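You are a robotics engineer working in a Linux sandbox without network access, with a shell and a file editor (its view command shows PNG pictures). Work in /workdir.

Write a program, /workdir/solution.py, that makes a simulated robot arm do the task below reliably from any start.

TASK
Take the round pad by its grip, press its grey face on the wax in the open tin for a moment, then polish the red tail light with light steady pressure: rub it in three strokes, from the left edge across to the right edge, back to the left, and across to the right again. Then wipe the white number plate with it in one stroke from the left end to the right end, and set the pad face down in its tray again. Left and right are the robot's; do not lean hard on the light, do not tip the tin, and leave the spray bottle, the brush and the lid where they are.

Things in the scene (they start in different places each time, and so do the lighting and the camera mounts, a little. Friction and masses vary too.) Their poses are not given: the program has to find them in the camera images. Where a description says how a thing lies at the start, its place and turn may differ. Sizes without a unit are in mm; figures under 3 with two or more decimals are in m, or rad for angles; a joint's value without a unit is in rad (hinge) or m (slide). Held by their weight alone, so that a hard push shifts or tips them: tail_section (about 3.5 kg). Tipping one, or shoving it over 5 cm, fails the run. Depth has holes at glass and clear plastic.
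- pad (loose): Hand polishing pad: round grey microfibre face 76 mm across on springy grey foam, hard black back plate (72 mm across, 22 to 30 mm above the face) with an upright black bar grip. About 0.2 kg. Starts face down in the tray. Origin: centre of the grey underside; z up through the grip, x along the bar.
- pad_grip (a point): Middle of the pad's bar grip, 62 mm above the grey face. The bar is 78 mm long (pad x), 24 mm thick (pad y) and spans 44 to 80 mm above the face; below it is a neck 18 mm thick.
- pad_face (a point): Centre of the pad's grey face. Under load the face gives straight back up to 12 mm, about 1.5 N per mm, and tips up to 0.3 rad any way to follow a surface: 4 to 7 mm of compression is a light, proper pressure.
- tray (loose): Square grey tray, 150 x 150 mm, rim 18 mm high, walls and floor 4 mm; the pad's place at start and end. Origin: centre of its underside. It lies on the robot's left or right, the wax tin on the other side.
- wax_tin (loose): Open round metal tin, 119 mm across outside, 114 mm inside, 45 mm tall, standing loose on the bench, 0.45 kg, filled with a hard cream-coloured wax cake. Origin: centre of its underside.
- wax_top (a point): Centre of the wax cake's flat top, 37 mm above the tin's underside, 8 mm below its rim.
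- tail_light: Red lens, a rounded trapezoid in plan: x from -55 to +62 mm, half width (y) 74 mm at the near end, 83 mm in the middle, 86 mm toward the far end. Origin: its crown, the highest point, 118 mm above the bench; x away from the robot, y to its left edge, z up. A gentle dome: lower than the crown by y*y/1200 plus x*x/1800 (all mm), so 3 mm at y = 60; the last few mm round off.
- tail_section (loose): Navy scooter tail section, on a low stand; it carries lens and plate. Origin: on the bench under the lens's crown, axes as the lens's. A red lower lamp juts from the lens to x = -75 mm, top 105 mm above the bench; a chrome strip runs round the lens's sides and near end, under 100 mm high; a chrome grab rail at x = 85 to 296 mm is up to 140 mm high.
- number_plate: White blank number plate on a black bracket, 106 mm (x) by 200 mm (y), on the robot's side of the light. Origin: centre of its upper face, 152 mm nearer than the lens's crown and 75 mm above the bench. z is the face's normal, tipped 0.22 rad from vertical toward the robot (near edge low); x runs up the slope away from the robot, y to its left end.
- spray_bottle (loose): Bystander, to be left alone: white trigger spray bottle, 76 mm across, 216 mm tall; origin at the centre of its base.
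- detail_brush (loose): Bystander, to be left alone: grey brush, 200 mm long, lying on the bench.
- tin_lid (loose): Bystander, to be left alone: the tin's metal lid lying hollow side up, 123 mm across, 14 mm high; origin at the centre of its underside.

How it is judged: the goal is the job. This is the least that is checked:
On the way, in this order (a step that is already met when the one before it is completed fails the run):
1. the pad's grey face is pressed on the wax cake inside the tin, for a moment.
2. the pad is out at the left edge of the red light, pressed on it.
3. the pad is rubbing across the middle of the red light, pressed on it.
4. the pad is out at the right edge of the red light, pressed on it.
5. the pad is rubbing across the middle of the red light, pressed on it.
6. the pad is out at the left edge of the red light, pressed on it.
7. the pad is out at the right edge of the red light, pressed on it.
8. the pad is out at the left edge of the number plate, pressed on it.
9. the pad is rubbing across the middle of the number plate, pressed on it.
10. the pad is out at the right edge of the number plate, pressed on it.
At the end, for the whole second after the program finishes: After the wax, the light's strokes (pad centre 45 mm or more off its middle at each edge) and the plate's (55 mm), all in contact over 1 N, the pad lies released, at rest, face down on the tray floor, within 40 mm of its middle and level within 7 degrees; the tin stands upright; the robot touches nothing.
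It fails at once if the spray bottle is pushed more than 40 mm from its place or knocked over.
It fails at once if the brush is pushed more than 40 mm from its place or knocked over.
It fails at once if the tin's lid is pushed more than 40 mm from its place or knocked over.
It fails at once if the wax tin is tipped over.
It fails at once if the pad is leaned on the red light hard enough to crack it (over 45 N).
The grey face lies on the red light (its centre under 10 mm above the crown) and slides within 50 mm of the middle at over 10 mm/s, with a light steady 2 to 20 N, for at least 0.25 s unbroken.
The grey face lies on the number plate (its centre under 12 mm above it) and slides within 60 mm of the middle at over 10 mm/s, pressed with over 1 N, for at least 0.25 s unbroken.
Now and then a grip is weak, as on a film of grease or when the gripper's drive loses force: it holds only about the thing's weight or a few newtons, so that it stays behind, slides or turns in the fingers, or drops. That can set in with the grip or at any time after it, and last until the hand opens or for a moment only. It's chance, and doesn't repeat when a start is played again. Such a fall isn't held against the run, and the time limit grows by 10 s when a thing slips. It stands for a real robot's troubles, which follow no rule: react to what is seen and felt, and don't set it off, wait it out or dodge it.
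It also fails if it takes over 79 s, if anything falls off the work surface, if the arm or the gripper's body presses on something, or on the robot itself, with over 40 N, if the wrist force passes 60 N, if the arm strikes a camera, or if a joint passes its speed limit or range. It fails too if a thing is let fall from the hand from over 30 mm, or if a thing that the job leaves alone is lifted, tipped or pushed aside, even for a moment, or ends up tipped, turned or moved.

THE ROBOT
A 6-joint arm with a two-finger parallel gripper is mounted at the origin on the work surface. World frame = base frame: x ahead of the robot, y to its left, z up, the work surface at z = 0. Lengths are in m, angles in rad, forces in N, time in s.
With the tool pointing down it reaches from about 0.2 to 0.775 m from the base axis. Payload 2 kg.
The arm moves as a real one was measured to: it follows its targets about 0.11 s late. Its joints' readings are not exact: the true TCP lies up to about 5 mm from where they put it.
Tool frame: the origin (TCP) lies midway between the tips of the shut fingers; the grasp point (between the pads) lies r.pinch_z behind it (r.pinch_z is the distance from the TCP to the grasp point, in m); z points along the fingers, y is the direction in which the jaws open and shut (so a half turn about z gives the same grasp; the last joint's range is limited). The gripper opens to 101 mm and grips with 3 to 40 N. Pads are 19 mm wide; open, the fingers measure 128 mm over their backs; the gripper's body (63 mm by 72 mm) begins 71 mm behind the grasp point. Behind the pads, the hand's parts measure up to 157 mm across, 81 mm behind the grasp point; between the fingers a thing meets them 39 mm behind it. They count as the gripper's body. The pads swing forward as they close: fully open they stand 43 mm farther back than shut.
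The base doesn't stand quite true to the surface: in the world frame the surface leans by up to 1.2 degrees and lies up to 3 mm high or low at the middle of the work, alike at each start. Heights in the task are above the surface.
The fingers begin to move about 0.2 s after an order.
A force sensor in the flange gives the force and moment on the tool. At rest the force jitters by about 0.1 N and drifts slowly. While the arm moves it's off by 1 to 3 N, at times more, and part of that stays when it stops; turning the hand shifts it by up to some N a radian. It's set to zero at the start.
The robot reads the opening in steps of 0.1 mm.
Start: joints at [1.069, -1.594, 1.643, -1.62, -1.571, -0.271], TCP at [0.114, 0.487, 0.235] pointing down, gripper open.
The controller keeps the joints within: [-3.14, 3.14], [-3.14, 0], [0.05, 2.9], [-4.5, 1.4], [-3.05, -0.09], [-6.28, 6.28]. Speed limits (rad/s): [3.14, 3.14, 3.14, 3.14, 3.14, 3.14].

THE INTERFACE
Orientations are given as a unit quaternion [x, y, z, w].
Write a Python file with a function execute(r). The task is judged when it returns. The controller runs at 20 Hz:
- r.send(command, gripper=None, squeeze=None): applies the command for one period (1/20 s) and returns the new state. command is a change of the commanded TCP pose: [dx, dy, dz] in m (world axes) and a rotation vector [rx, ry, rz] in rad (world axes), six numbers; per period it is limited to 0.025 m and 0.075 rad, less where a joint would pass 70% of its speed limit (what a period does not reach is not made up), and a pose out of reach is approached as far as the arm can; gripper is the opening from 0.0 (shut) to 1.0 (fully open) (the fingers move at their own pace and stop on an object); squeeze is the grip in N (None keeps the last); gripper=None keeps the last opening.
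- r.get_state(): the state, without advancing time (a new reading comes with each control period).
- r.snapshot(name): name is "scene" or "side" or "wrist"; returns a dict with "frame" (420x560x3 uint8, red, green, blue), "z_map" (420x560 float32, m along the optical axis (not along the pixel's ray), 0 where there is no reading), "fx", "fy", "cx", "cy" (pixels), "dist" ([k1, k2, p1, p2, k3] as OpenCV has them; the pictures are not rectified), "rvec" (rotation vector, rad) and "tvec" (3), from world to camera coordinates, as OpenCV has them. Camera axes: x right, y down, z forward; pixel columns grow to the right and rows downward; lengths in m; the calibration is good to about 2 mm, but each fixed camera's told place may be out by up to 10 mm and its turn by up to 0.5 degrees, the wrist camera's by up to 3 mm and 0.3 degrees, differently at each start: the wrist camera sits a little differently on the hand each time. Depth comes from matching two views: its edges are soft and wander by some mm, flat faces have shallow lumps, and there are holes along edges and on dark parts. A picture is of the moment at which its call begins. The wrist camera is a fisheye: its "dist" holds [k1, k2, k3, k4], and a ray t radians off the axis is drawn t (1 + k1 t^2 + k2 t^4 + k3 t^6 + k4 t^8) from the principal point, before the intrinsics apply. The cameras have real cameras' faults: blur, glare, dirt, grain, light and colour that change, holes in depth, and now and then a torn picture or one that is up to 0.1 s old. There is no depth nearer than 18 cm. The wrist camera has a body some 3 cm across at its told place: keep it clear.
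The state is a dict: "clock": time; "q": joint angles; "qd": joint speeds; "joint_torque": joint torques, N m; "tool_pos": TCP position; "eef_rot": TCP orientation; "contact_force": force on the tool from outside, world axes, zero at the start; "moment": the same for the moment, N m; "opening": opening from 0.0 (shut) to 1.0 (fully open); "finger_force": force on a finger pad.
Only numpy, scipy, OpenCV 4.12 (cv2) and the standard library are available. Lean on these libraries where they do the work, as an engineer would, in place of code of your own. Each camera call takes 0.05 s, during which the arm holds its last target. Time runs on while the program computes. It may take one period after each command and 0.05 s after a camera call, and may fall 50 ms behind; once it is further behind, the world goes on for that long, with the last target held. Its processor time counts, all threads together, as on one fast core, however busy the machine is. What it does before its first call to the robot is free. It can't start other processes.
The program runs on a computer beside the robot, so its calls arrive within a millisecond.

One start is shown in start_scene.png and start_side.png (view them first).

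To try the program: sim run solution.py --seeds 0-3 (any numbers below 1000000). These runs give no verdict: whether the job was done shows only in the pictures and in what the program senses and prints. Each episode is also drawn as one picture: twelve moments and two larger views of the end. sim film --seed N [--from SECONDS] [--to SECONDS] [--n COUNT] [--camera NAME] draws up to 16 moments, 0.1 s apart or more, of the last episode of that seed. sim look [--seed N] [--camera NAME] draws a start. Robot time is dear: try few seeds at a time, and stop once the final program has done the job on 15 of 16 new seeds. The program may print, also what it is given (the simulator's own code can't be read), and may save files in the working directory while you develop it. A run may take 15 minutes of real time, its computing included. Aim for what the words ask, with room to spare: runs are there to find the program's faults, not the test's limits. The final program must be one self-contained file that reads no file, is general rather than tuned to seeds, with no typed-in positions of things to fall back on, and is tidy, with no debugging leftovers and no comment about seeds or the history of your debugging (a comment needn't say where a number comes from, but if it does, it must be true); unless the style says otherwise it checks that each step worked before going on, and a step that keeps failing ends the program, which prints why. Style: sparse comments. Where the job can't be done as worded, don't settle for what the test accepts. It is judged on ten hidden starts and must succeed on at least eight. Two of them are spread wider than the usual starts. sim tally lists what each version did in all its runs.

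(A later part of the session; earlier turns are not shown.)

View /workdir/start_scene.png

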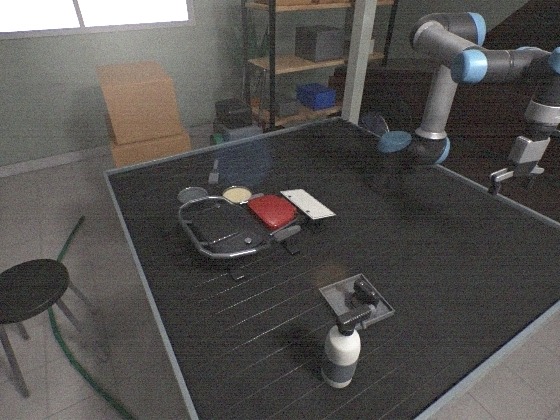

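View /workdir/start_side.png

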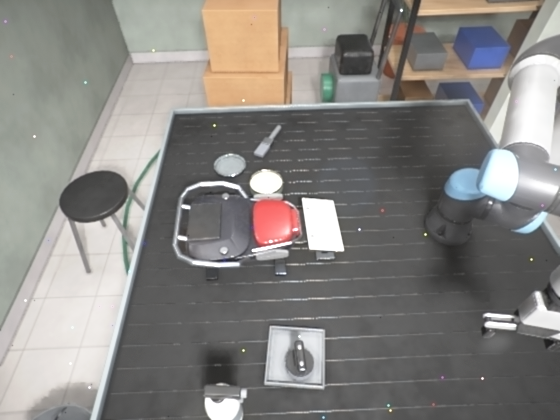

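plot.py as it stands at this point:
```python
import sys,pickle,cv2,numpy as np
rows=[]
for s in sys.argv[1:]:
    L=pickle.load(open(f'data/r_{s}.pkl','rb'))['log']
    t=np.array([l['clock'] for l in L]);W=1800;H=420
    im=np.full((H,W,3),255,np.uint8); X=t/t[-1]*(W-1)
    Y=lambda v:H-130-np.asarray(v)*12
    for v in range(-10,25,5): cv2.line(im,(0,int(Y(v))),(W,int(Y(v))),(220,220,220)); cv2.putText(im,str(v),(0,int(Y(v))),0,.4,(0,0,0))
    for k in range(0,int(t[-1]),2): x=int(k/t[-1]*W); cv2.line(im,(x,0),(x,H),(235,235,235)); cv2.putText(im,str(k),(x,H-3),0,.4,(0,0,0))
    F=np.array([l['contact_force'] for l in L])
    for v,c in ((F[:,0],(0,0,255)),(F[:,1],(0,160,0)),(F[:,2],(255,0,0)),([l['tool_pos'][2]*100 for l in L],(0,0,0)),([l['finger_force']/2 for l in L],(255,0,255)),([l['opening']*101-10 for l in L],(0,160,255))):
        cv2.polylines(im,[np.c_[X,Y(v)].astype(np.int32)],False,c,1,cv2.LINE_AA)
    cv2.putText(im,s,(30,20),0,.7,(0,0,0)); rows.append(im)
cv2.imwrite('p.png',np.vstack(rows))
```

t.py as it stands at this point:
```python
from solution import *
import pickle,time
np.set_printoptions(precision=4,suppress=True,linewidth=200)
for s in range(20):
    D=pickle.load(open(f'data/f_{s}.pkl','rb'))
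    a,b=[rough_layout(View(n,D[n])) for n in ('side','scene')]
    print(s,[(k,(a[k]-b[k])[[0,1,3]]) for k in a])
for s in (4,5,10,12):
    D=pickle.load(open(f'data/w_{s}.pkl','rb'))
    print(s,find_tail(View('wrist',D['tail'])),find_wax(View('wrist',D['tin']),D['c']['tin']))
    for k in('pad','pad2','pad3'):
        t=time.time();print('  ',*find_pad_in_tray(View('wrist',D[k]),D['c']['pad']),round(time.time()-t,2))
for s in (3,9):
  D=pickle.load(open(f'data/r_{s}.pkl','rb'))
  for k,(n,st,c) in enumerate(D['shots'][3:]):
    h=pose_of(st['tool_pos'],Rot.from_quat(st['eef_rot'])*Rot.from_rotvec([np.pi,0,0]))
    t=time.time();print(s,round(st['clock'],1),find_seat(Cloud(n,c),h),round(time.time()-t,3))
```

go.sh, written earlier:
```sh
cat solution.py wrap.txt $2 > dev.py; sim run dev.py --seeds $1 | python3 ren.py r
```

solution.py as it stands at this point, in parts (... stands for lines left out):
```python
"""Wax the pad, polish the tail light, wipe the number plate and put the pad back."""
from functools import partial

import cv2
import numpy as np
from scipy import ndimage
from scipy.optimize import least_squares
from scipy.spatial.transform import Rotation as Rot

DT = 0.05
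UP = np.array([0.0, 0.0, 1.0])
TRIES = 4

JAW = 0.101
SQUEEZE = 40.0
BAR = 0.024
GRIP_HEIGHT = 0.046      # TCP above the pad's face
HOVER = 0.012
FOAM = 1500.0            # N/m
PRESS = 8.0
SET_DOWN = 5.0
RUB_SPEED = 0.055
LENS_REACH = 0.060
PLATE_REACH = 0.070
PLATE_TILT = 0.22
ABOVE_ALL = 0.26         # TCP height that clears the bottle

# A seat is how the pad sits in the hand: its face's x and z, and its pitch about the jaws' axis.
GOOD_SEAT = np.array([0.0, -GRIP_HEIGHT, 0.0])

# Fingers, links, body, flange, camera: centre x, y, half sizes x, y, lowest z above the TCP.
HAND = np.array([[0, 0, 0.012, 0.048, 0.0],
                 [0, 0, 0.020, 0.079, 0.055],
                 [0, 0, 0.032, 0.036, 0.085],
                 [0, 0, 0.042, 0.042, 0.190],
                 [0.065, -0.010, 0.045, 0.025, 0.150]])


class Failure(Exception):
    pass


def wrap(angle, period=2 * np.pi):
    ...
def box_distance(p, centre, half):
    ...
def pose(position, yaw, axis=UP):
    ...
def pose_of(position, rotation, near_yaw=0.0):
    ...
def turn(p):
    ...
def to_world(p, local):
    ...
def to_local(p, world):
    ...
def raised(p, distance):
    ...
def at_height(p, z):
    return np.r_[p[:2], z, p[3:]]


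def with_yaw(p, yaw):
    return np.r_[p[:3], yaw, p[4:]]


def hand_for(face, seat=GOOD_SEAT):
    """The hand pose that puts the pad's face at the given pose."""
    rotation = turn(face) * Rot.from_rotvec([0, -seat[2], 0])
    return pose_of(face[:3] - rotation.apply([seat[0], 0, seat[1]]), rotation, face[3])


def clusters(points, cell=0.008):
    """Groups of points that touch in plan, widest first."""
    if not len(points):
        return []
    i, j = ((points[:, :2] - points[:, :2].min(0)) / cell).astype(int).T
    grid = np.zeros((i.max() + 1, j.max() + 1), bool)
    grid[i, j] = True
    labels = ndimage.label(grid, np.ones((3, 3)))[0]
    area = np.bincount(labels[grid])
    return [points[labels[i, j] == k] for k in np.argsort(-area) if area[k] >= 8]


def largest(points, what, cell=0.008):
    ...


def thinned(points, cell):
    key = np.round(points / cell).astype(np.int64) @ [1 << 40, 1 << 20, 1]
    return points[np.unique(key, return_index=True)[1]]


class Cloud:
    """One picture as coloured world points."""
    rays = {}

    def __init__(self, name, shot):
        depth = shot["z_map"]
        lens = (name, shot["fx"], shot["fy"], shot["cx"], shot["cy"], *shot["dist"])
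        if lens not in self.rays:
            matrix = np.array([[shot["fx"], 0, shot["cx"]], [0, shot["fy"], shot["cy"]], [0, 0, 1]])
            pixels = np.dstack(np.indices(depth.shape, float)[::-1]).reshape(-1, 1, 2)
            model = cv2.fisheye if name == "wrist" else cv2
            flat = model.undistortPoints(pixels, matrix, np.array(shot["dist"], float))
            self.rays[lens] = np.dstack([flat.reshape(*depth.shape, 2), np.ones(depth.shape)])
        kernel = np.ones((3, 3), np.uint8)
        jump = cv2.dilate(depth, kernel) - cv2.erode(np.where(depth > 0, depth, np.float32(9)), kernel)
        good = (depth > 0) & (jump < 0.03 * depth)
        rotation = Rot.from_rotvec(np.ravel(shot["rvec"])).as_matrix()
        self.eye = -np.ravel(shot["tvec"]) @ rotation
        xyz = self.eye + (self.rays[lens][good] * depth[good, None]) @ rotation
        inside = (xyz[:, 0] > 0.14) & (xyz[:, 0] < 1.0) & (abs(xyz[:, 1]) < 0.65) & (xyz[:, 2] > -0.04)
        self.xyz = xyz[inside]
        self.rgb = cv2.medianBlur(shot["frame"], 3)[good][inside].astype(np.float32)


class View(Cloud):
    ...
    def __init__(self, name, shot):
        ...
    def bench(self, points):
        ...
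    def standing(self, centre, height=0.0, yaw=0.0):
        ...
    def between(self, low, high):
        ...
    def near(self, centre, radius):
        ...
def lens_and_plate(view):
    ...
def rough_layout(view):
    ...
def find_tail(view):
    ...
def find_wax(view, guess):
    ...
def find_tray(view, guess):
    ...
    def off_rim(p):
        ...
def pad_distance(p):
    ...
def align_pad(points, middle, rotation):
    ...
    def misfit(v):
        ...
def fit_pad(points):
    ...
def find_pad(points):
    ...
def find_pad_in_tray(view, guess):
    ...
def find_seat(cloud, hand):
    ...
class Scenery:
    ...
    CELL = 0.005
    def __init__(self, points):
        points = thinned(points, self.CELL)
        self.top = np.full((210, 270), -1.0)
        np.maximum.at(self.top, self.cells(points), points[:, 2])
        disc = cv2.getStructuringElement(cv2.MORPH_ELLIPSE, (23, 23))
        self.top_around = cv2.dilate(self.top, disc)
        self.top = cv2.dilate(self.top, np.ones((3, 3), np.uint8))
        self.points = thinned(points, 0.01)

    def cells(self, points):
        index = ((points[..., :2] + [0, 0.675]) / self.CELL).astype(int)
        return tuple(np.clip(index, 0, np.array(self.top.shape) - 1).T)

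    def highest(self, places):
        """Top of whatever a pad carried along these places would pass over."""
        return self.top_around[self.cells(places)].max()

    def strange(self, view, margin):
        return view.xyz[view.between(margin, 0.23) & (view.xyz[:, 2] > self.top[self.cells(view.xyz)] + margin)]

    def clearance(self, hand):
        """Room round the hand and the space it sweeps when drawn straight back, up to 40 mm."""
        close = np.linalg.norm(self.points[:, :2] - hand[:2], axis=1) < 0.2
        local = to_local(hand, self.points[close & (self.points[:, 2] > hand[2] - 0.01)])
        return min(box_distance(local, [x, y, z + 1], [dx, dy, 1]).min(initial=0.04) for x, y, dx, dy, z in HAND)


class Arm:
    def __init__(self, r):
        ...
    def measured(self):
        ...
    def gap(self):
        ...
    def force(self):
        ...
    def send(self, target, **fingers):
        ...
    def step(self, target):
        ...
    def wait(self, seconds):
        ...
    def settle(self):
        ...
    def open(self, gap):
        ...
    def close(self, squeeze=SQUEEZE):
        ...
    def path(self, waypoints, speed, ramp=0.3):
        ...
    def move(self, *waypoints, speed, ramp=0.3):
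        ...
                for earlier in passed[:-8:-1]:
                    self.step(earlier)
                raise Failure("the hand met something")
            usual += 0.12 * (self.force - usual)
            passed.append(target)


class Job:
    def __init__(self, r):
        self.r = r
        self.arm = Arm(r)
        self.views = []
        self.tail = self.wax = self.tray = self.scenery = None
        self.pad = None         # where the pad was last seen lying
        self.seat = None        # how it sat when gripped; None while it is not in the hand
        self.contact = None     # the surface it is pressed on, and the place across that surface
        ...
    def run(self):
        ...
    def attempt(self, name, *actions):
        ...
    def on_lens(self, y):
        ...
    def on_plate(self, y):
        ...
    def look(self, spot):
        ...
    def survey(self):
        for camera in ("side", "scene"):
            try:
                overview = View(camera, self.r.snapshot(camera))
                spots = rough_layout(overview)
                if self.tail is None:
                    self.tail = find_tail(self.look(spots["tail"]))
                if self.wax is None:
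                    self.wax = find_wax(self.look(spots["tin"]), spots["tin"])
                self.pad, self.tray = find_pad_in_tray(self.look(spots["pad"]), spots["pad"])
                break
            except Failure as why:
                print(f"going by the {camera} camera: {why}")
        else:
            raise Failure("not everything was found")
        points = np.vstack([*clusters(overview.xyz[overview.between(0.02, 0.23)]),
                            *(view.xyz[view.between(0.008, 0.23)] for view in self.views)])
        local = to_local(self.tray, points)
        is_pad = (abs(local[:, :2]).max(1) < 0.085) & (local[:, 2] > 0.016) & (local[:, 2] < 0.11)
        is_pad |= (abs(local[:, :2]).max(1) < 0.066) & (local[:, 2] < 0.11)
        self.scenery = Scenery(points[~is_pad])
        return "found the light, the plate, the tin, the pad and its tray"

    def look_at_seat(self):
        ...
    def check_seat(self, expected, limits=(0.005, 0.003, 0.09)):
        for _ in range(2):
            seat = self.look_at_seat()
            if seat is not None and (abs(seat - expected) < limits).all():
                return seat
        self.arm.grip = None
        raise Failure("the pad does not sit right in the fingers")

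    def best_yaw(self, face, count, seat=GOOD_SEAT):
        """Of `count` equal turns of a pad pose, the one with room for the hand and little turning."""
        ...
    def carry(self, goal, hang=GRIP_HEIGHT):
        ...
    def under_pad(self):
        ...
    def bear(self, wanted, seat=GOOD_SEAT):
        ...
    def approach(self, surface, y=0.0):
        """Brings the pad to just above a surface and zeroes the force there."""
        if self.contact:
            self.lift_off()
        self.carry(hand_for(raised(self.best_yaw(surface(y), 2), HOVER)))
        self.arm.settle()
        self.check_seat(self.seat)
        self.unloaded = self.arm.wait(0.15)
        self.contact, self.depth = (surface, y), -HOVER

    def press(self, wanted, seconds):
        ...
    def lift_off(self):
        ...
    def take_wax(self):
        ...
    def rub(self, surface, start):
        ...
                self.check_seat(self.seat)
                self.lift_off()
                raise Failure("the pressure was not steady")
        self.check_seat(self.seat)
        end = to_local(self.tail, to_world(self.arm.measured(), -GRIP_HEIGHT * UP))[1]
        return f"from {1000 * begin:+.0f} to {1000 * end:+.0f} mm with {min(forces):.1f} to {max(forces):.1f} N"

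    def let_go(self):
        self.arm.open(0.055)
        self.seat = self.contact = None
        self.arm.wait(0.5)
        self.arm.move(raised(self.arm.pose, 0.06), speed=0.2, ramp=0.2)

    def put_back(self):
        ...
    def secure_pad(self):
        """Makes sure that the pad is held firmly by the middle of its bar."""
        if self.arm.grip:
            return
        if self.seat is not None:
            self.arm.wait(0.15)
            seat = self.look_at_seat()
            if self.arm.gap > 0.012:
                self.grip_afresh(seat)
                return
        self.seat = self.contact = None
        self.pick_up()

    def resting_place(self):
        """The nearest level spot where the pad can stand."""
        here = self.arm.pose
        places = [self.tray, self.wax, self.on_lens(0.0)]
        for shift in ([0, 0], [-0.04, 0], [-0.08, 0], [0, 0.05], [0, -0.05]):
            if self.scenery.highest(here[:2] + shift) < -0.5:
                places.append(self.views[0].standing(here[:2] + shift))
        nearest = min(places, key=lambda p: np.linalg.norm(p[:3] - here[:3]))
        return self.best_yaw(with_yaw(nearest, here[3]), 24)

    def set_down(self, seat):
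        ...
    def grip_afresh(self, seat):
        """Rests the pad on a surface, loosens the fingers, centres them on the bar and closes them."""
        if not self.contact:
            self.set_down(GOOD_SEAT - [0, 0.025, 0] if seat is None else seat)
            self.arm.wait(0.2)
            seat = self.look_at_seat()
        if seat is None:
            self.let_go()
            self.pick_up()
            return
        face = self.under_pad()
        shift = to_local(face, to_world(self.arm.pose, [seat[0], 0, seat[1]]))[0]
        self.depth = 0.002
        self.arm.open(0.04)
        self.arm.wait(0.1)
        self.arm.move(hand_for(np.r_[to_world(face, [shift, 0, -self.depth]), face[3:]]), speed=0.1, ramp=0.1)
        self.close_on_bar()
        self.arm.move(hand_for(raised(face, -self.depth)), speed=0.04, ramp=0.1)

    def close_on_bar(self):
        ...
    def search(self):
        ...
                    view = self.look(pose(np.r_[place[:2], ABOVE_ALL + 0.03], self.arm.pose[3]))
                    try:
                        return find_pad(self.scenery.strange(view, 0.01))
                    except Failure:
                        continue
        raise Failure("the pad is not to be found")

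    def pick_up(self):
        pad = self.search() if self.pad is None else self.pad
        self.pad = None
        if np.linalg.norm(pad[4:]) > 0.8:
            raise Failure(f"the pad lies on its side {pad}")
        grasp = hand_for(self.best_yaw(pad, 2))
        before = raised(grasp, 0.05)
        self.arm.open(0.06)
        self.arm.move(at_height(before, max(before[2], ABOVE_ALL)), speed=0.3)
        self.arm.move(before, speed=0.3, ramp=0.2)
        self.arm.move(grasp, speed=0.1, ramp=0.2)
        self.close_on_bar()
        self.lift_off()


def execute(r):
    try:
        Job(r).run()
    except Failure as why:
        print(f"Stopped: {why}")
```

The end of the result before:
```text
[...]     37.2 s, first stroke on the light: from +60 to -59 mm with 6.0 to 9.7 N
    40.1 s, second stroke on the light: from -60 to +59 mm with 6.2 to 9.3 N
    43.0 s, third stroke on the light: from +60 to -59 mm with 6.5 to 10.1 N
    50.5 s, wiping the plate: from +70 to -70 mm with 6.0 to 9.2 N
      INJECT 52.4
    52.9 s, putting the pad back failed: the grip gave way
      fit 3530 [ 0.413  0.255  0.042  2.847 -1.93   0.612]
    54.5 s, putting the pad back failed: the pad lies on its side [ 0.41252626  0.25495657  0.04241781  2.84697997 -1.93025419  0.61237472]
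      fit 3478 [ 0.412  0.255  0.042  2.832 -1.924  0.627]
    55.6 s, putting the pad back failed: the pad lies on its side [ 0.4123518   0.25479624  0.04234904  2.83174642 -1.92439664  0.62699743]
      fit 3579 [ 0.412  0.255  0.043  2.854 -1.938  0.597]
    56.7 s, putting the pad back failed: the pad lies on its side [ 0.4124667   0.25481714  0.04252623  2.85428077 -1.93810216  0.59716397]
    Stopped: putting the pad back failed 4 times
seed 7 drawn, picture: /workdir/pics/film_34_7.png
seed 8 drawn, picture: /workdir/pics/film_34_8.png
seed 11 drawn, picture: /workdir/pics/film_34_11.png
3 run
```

```bash
cd /workdir; python3 plot.py 7 8 11; python3 - <<'E'
import pickle,cv2,numpy as np
I=[]
for s in (7,8,11):
    c=pickle.load(open(f'data/r_{s}.pkl','rb'))['shots'][-1][2]
    I.append((255*(c['frame'][...,::-1]/255.)**.6).astype(np.uint8))
cv2.imwrite('m.png',np.hstack(I))
E
mkdir -p keep; cp data/r_7.pkl data/r_8.pkl data/r_11.pkl keep/
```

View /workdir/p.png

View /workdir/m.png

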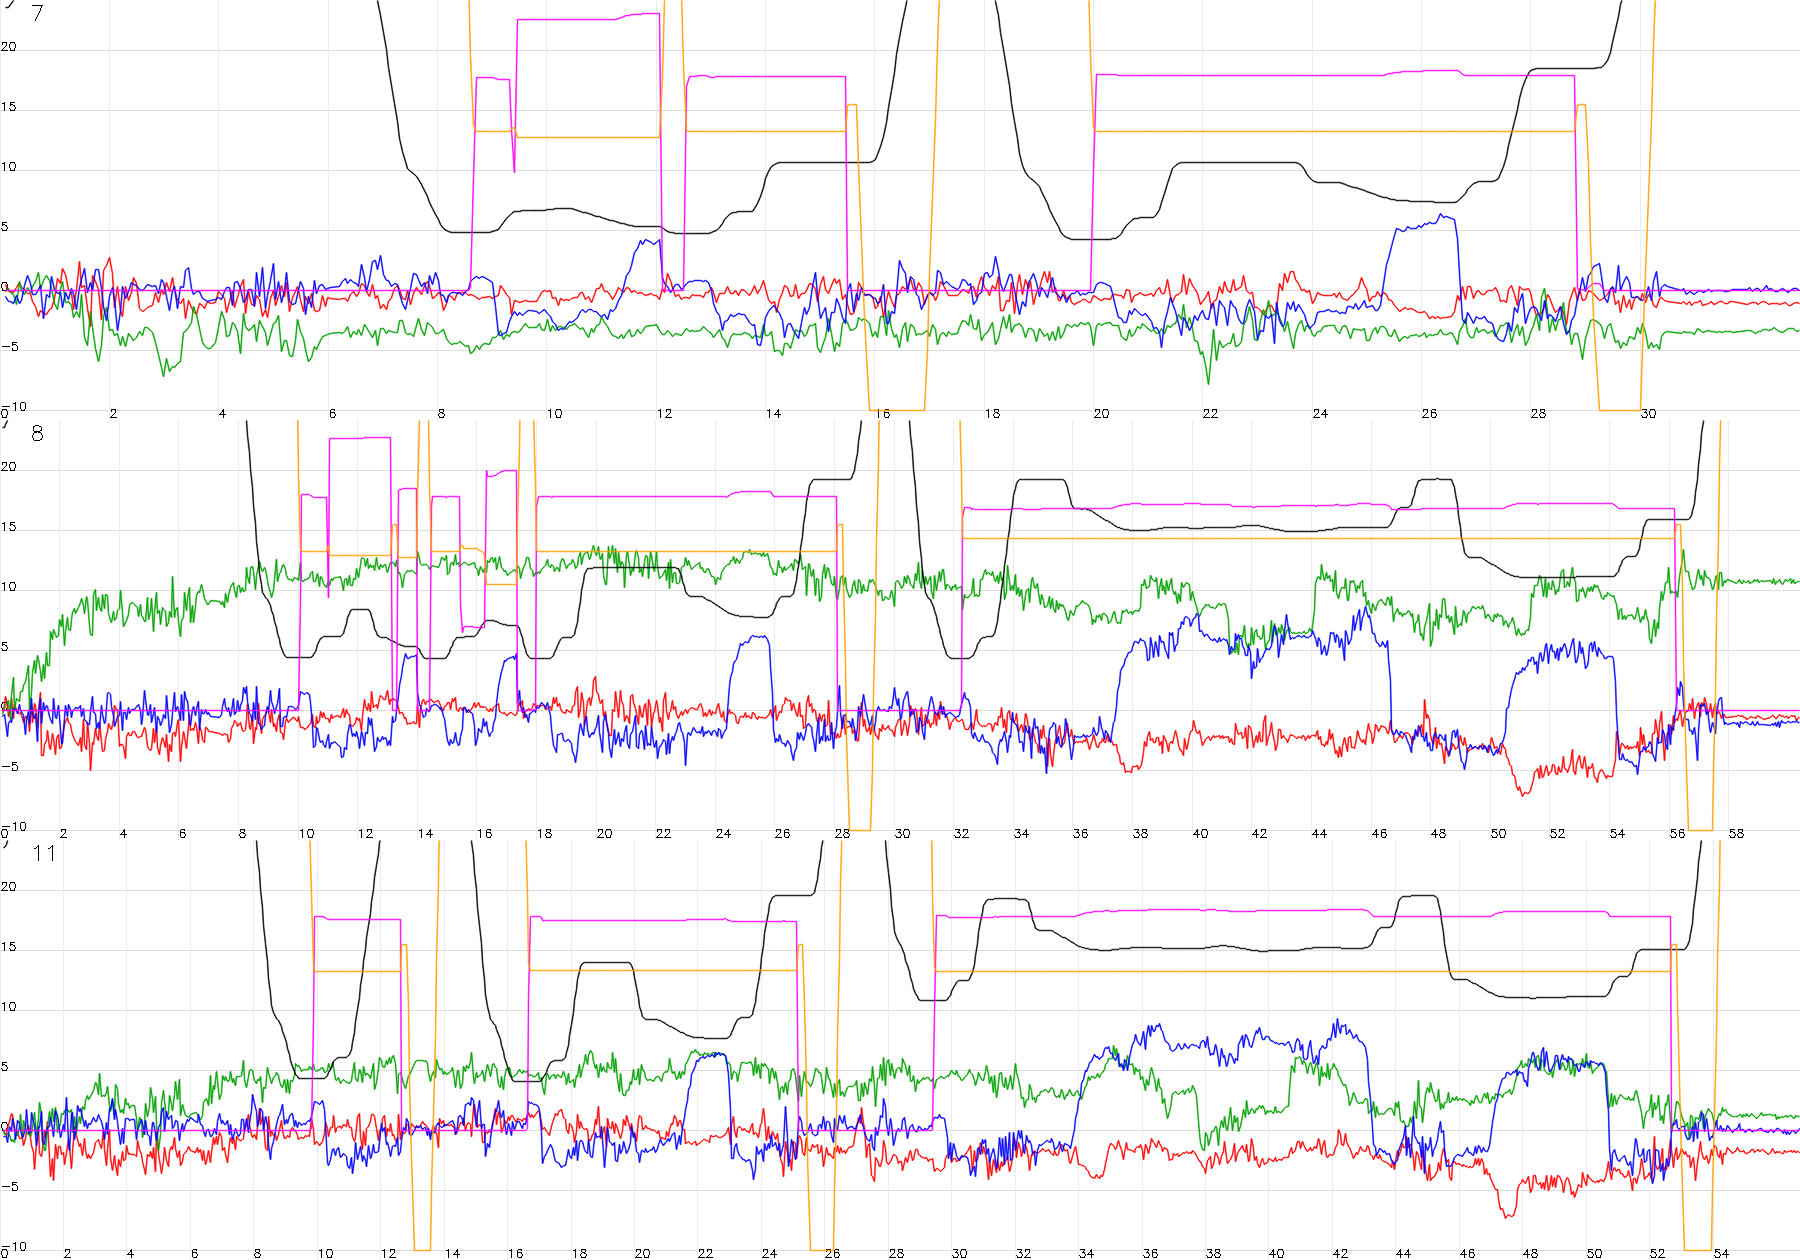

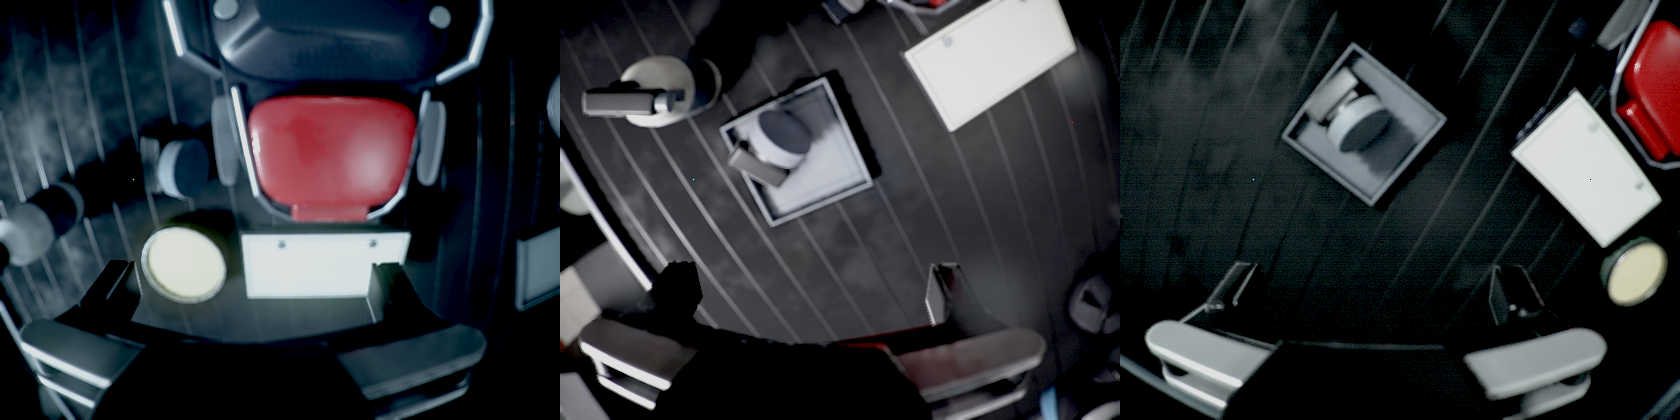

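```bash
cd /workdir; cat > t2.py <<'E'
from solution import *
import pickle,sys
np.set_printoptions(precision=3,suppress=True,linewidth=200)
class FR:
    def __init__(s,D): s.D=D; s.i=0
    def get_state(s): return s.D['shots'][0][1]
    def snapshot(s,n): s.i+=1; return s.D['shots'][s.i-1][2]
def load(s):
    D=pickle.load(open(f'data/r_{s}.pkl','rb')); j=Job(FR(D))
    def look(spot): j.views.append(View('wrist',j.r.snapshot('wrist'))); return j.views[-1]
    j.look=look; j.survey(); return j,D
if __name__=='__main__':
  I=[]
  for s in sys.argv[1:]:
    j,D=load(s)
    t=j.scenery.top
    im=cv2.applyColorMap(np.clip(t/.22*255,0,255).astype(np.uint8),cv2.COLORMAP_TURBO)*(t>-.5)[...,None]
    cl=[]
    for l in D['log']:
        im[j.scenery.cells(l['tool_pos'])]=255
        cl.append(j.scenery.clearance(pose_of(l['tool_pos'],Rot.from_quat(l['eef_rot'])*Rot.from_rotvec([np.pi,0,0]))))
    print(s,'min clearance',min(cl),D['log'][int(np.argmin(cl))]['clock'])
    I.append(cv2.resize(im[::-1,::-1],None,fx=2.3,fy=2.3,interpolation=0))
  while len(I)%3: I.append(I[0]*0)
  cv2.imwrite('m.png',np.vstack([np.hstack(I[i:i+3]) for i in range(0,len(I),3)]))
E
python3 t2.py 6 11 12 8 2 7
```

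View /workdir/m.png

```text
6 min clearance 0.04 0.1
11 min clearance 0.011826968452574782 16.875
12 min clearance 0.025120051532447823 17.4167
8 min clearance 0.02921323685149834 10.075
2 min clearance 0.04 0.1
7 min clearance 0.04 0.1
```

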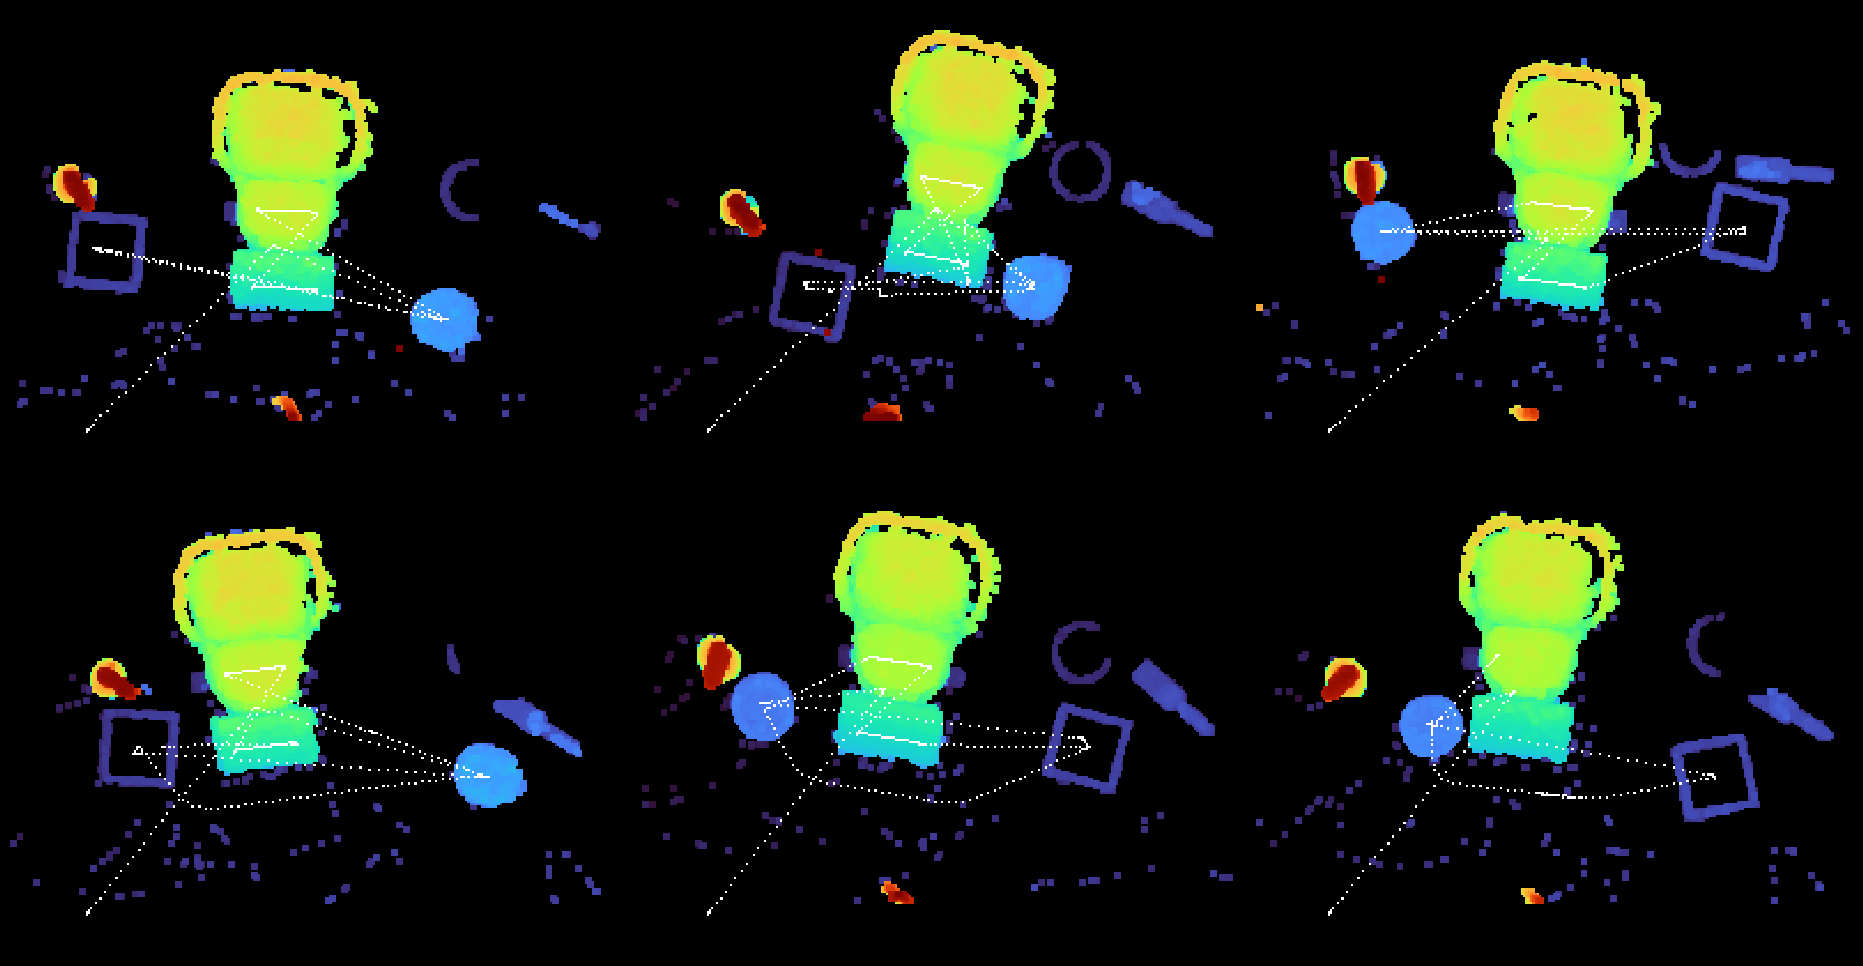

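```bash
cd /workdir; python3 - <<'E'
s=open('solution.py').read()
def rep(a,b):
    global s
    assert s.count(a)==1,a
    s=s.replace(a,b)
def block(a,b,new):
    global s
    i=s.index(a); j=s.index(b,i); s=s[:i]+new+s[j:]
rep("        good = (depth > 0) & (jump < 0.03 * depth)\n",
"""        voids = cv2.erode((depth == 0).astype(np.uint8), kernel, iterations=7)
        good = (depth > 0) & (jump < 0.03 * depth) & (cv2.dilate(voids, kernel, iterations=10) == 0)
""")
block("        points = np.vstack([*clusters(overview","        local = to_local(self.tray, points)",
"""        things = [overview.xyz[overview.between(0.02, 0.23) & (overview.xyz[:, 0] > 0.22)]]
        things += [view.xyz[view.between(0.008, 0.23)] for view in self.views]
        points = solid(np.vstack(things))
""")
rep("class Cloud:",'''def solid(points):
    """The points without the stray ones that have few neighbours."""
    points = thinned(points, 0.004)
    return points[cKDTree(points).query(points, [9])[0][:, 0] < 0.012]


class Cloud:''')
rep("from scipy.spatial.transform","from scipy.spatial import cKDTree\nfrom scipy.spatial.transform")
rep("        points = thinned(points, self.CELL)\n","")
rep("GRIP_HEIGHT = 0.046 ","GRIP_HEIGHT = 0.043 ")
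rep("ABOVE_ALL = 0.26         # TCP height that clears the bottle\n","ABOVE_ALL = 0.26         # TCP height that clears the bottle\nWRIST = 0.335            # from the TCP to the wrist joints\nMAX_LEAN = 1.15\n")
rep("BAR = 0.024\n","BAR = 0.024\nDISC = 0.075\n")
rep("# Fingers, links, body, flange, camera:","# Fingers, links, body, flange, wrist, camera:")
rep("                 [0.065, -0.010","                 [0, 0, 0.150, 0.150, 0.275],\n                 [0.065, -0.010")
rep("axis=1) < 0.2\n        local = to_local(hand, self.points[close & (self.points[:, 2] > hand[2] - 0.01)])",
    "axis=1) < 0.2 + 0.3 * np.linalg.norm(hand[4:])\n        local = to_local(hand, self.points[close & (self.points[:, 2] > hand[2] - 0.01)])")
rep("    def strange(self","""    def is_bare(self, place):
        return self.highest(place) < -0.5

    def strange(self""")
rep("""

class Job:""",'''
    def lower(self, distance, speed=0.03):
        """Goes straight down until what is held rests on something; returns the force before."""
        unloaded = self.wait(0.15)
        for _ in range(int(distance / speed / DT)):
            self.step(at_height(self.pose, self.pose[2] - speed * DT))
            if self.force[2] - unloaded[2] > 4:
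                self.step(at_height(self.pose, self.measured()[2]))
                break
        return unloaded


class Job:''')
block("            self.arm.wait(0.15)\n            seat = self.look_at_seat()","        self.seat = self.contact = None\n        self.pick_up()",
"""            seat = self.look_at_seat()
            if seat is None:
                self.arm.wait(0.25)
                seat = self.look_at_seat()
            if self.arm.gap > BAR / 2:
                self.grip_afresh(seat)
                return
""")
block("    def resting_place","        if seat is None:\n            self.let_go()",
'''    def resting_place(self, face):
        """The nearest spot where the hanging pad can stand."""
        places = [self.on_lens(np.clip(to_local(self.tail, face)[1], -LENS_REACH, LENS_REACH))]
        for flat, room in ((self.tray, 0.028), (self.wax, 0.008)):
            places.append(np.r_[to_world(flat, np.clip(to_local(flat, face), -room, room) * [1, 1, 0]), flat[3:]])
        for shift in np.mgrid[-0.12:0.121:0.03, -0.12:0.121:0.03].reshape(2, -1).T:
            if self.scenery.is_bare(face[:2] + shift) and np.linalg.norm(face[:2] + shift) > 0.26:
                places.append(self.views[0].standing(face[:2] + shift))
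        return with_yaw(min(places, key=lambda p: np.linalg.norm(p[:3] - face)), self.arm.pose[3])

    def set_down(self, seat):
        face = to_world(self.arm.pose, [seat[0], 0, seat[1]])
        spot = self.resting_place(face)
        gap = np.clip(face[2] - spot[2], 0.0, 0.008)
        if np.linalg.norm(spot[:2] - face[:2]) < 0.01:
            self.arm.move(hand_for(raised(spot, gap), seat), speed=0.15, ramp=0.15)
        else:
            self.carry(hand_for(raised(spot, gap), seat), hang=0.04 * abs(seat[2]) - seat[1])
        self.unloaded = self.arm.lower(gap + 0.005 + max(GOOD_SEAT[1] - seat[1], 0))
        self.contact = (lambda _: spot), 0.0

    def grip_afresh(self, seat):
        """Rests the pad on a surface, loosens the fingers, centres them on the bar and closes them."""
        if not self.contact:
            self.set_down(GOOD_SEAT - [0, 0.03, 0] if seat is None else seat)
            self.arm.wait(0.2)
            seat = self.look_at_seat() if self.arm.gap > BAR / 2 else None
''')
block("    def pick_up","\n\ndef execute",
'''    def reach(self, grasp, gap):
        before = raised(grasp, 0.06)
        self.arm.open(gap)
        self.arm.move(at_height(before, max(before[2], ABOVE_ALL)), speed=0.3)
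        self.arm.move(before, speed=0.3, ramp=0.2)
        self.arm.move(grasp, speed=0.1, ramp=0.2)

    def room_to_stand(self, place, lean):
        """A hand pose on bare bench near the place, leaning across the arm with the camera uppermost."""
        spots = np.mgrid[0.26:0.55:0.03, -0.45:0.46:0.03].reshape(2, -1).T
        ring = 0.025 * np.array([[1, 1], [1, -1], [-1, 1], [-1, -1]])
        options = []
        for spot in spots:
            if 0.32 < np.linalg.norm(spot) < 0.58 and self.scenery.is_bare(spot + ring):
                for side in (-np.pi / 2, np.pi / 2):
                    swing = wrap(np.arctan2(spot[1], spot[0]) + side - self.arm.pose[3])
                    upright = self.views[0].standing(spot, 0.015, self.arm.pose[3] + swing)
                    if abs(upright[3]) < 4.5:
                        options.append((abs(swing) + 4 * np.linalg.norm(spot - place[:2]), upright))
        for _, upright in sorted(options, key=lambda option: option[0]):
            if self.scenery.clearance(pitched(upright, -lean)) > 0.025:
                return pitched(upright, -lean)
        raise Failure("there is no room to stand the pad up")

    def stand_up(self, pad):
        """Takes the lying pad across its disc, turns it face down and leaves it on the bench."""
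        axis, tilt = turn(pad).apply(UP), np.linalg.norm(pad[4:])
        disc = pose(to_world(pad, 0.02 * UP), np.arctan2(axis[1], axis[0]))
        # Open this wide, the finger pads' middle is some 27 mm behind the TCP.
        grasps = [raised(pitched(disc, max(tilt - MAX_LEAN - left, 0)), -0.025) for left in (0.2, 0.3, 0.4, 0.5)]
        grasps = [p for p in grasps if 0.24 < np.linalg.norm(raised(p, WRIST)[:2]) < 0.8]
        if not grasps:
            raise Failure("the pad lies out of reach")
        grasp = max(grasps, key=lambda p: min(self.scenery.clearance(raised(p, 0.02)), 0.02))
        lean = np.linalg.norm(grasp[4:])
        goal = self.room_to_stand(pad, min(MAX_LEAN, tilt - lean))
        self.reach(grasp, JAW)
        self.arm.close()
        if abs(self.arm.gap - DISC) > 0.008:
            self.let_go(JAW)
            raise Failure("the fingers missed the pad's disc")
        self.arm.move(at_height(grasp, grasp[2] + 0.05), speed=0.15, ramp=0.2)
        self.carry(pose(goal[:3] + 0.06 * UP, goal[3]), hang=0.04)
        self.arm.move(at_height(goal, goal[2] + 0.06), at_height(goal, goal[2] + 0.025), speed=0.1)
        self.arm.lower(0.03, speed=0.02)
        self.let_go(JAW)
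        self.arm.move(at_height(self.arm.pose, 0.12), pose(np.r_[goal[:2], ABOVE_ALL + 0.03], goal[3]), speed=0.3)

    def pick_up(self):
        pad, self.pad = self.pad, None
        if pad is None:
            pad = self.search()
        if np.linalg.norm(pad[4:]) > 0.8:
            self.stand_up(pad)
            pad = self.search()
            if np.linalg.norm(pad[4:]) > 0.8:
                raise Failure("the pad still lies on its side")
        self.reach(hand_for(self.best_yaw(pad, 2)), 0.06)
        self.close_on_bar()
        self.lift_off()
''')
rep("def hand_for(",'''def pitched(p, angle):
    return pose_of(p[:3], turn(p) * Rot.from_rotvec([0, angle, 0]), p[3])


def hand_for(''')
block("    rotation = turn(face) * Rot.from_rotvec([0, -seat[2], 0])","\n\ndef clusters",
'''    hand = pitched(face, -seat[2])
    return np.r_[to_world(hand, [-seat[0], 0, -seat[1]]), hand[3:]]
''')
rep("def let_go(self):\n        self.arm.open(0.055)","def let_go(self, gap=0.055):\n        self.arm.open(gap)")
rep("def room_to_stand(self, place, lean):","def room_to_stand(self, grasp, lean):")
rep("near the place, leaning","near the grasp, leaning")
rep("+ side - self.arm.pose[3])","+ side - grasp[3])")
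rep("0.015, self.arm.pose[3] + swing)","0.015, grasp[3] + swing)")
rep("spot - place[:2]), upright","spot - grasp[:2]), upright")
rep("TRIES = 4","TRIES = 5")
open('solution.py','w').write(s)
E
sed -i 's/_PLAN={.*/_PLAN={4:1.2}/' inj1.txt; sed 's/_PLAN={.*/_PLAN={2:1.3}/' inj1.txt > inj2.txt
python3 t2.py 6 11 12 8 2 7;  OMP_NUM_THREADS=1 python3 t.py | tail -13; sh go.sh 8,11 inj1.txt; sh go.sh 7 inj2.txt
```

View /workdir/m.png

```text
6 min clearance 0.04 0.1
11 min clearance 0.01606858650940057 16.875
12 min clearance 0.022936941026035846 17.4167
8 min clearance 0.030745468856927357 10.075
2 min clearance 0.04 0.1
7 min clearance 0.04 0.1
9 6.5 None 0.017
9 8.3 [-0.0028 -0.0482  0.0015] 0.02
9 9.8 [-0.0025 -0.046   0.0237] 0.02
9 10.9 [-0.0023 -0.0462  0.0179] 0.019
9 16.8 [-0.0024 -0.0461  0.024 ] 0.02
9 22.9 [-0.0025 -0.0463  0.0144] 0.02
9 25.6 [-0.0025 -0.0462  0.0123] 0.019
9 28.1 [-0.0026 -0.0462  0.018 ] 0.02
9 30.8 [-0.0025 -0.0461  0.0198] 0.02
9 35.5 [-0.003  -0.0459  0.0329] 0.018
9 38.1 [-0.002  -0.0461  0.0192] 0.018
9 44.1 [-0.0027 -0.0461  0.0174] 0.021
9 46.6 None 0.018
seed 8: ran (57.96 s, 0.36 s of it while the program computed)
  peaks (forces smoothed over 0.04 s; joint_speed as a share of its limit): {'wrist_N': 8.49, 'joint_speed': 0.42}
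  printed:
      fit 2462 [ 0.463  0.385 -0.002 -0.359 -0.01   0.01 ]
    7.0 s, looking over the bench: found the light, the plate, the tin, the pad and its tray
    17.7 s, taking wax: pressed with 7.7 N
    26.5 s, first stroke on the light: from +60 to -59 mm with 6.5 to 11.0 N
    29.4 s, second stroke on the light: from -60 to +59 mm with 5.1 to 9.2 N
    32.3 s, third stroke on the light: from +60 to -59 mm with 6.5 to 10.9 N
    39.9 s, wiping the plate: from +70 to -70 mm with 6.2 to 9.3 N
      INJECT 41.9
    42.3 s, putting the pad back failed: the grip gave way
      fit 3225 [ 0.48   0.304  0.011 -0.47  -0.446  0.039]
      fit 2536 [ 0.479  0.369 -0.003 -0.552 -0.012  0.007]
    56.5 s, putting the pad back: 4 mm from the tray's middle, 0.2 degrees from level
seed 11: ran (74.38 s, 0.33 s of it while the program computed)
  peaks (forces smoothed over 0.04 s; joint_speed as a share of its limit): {'wrist_N': 9.36, 'joint_speed': 0.4}
  printed:
      fit 2457 [ 0.421  0.27  -0.003 -1.461 -0.016  0.007]
    6.0 s, looking over the bench: found the light, the plate, the tin, the pad and its tray
    16.5 s, taking wax: pressed with 7.8 N
    24.7 s, first stroke on the light: from +60 to -59 mm with 6.2 to 10.3 N
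    27.6 s, second stroke on the light: from -60 to +59 mm with 5.5 to 9.1 N
    30.5 s, third stroke on the light: from +60 to -59 mm with 6.1 to 10.6 N
    38.1 s, wiping the plate: from +70 to -70 mm with 6.9 to 9.3 N
      INJECT 40.0
    40.5 s, putting the pad back failed: the grip gave way
      fit 3373 [ 0.423  0.264  0.043  2.992 -2.002  0.328]
      fit 2428 [ 0.235 -0.24  -0.003 -0.638  0.008  0.01 ]
      fit 2519 [ 0.406  0.266 -0.003 -0.723 -0.013  0.017]
    73.0 s, putting the pad back: 8 mm from the tray's middle, 0.3 degrees from level
seed 8 drawn, picture: /workdir/pics/film_36_8.png
seed 11 drawn, picture: /workdir/pics/film_36_11.png
2 run
seed 7: stopped at 18.69 s: the force at the wrist passed 60 N (18.69 s, 0.08 s of it while the program computed)
  peaks (forces smoothed over 0.04 s; joint_speed as a share of its limit): {'wrist_N': 63.6, 'joint_speed': 0.29}
  printed:
      fit 2687 [ 0.408 -0.351  0.002  0.156 -0.005  0.004]
    6.0 s, looking over the bench: found the light, the plate, the tin, the pad and its tray
    15.8 s, taking wax: pressed with 7.7 N
      INJECT 17.9
    18.3 s, first stroke on the light failed: the grip gave way
seed 7 drawn, picture: /workdir/pics/film_37_7.png
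1 run
```

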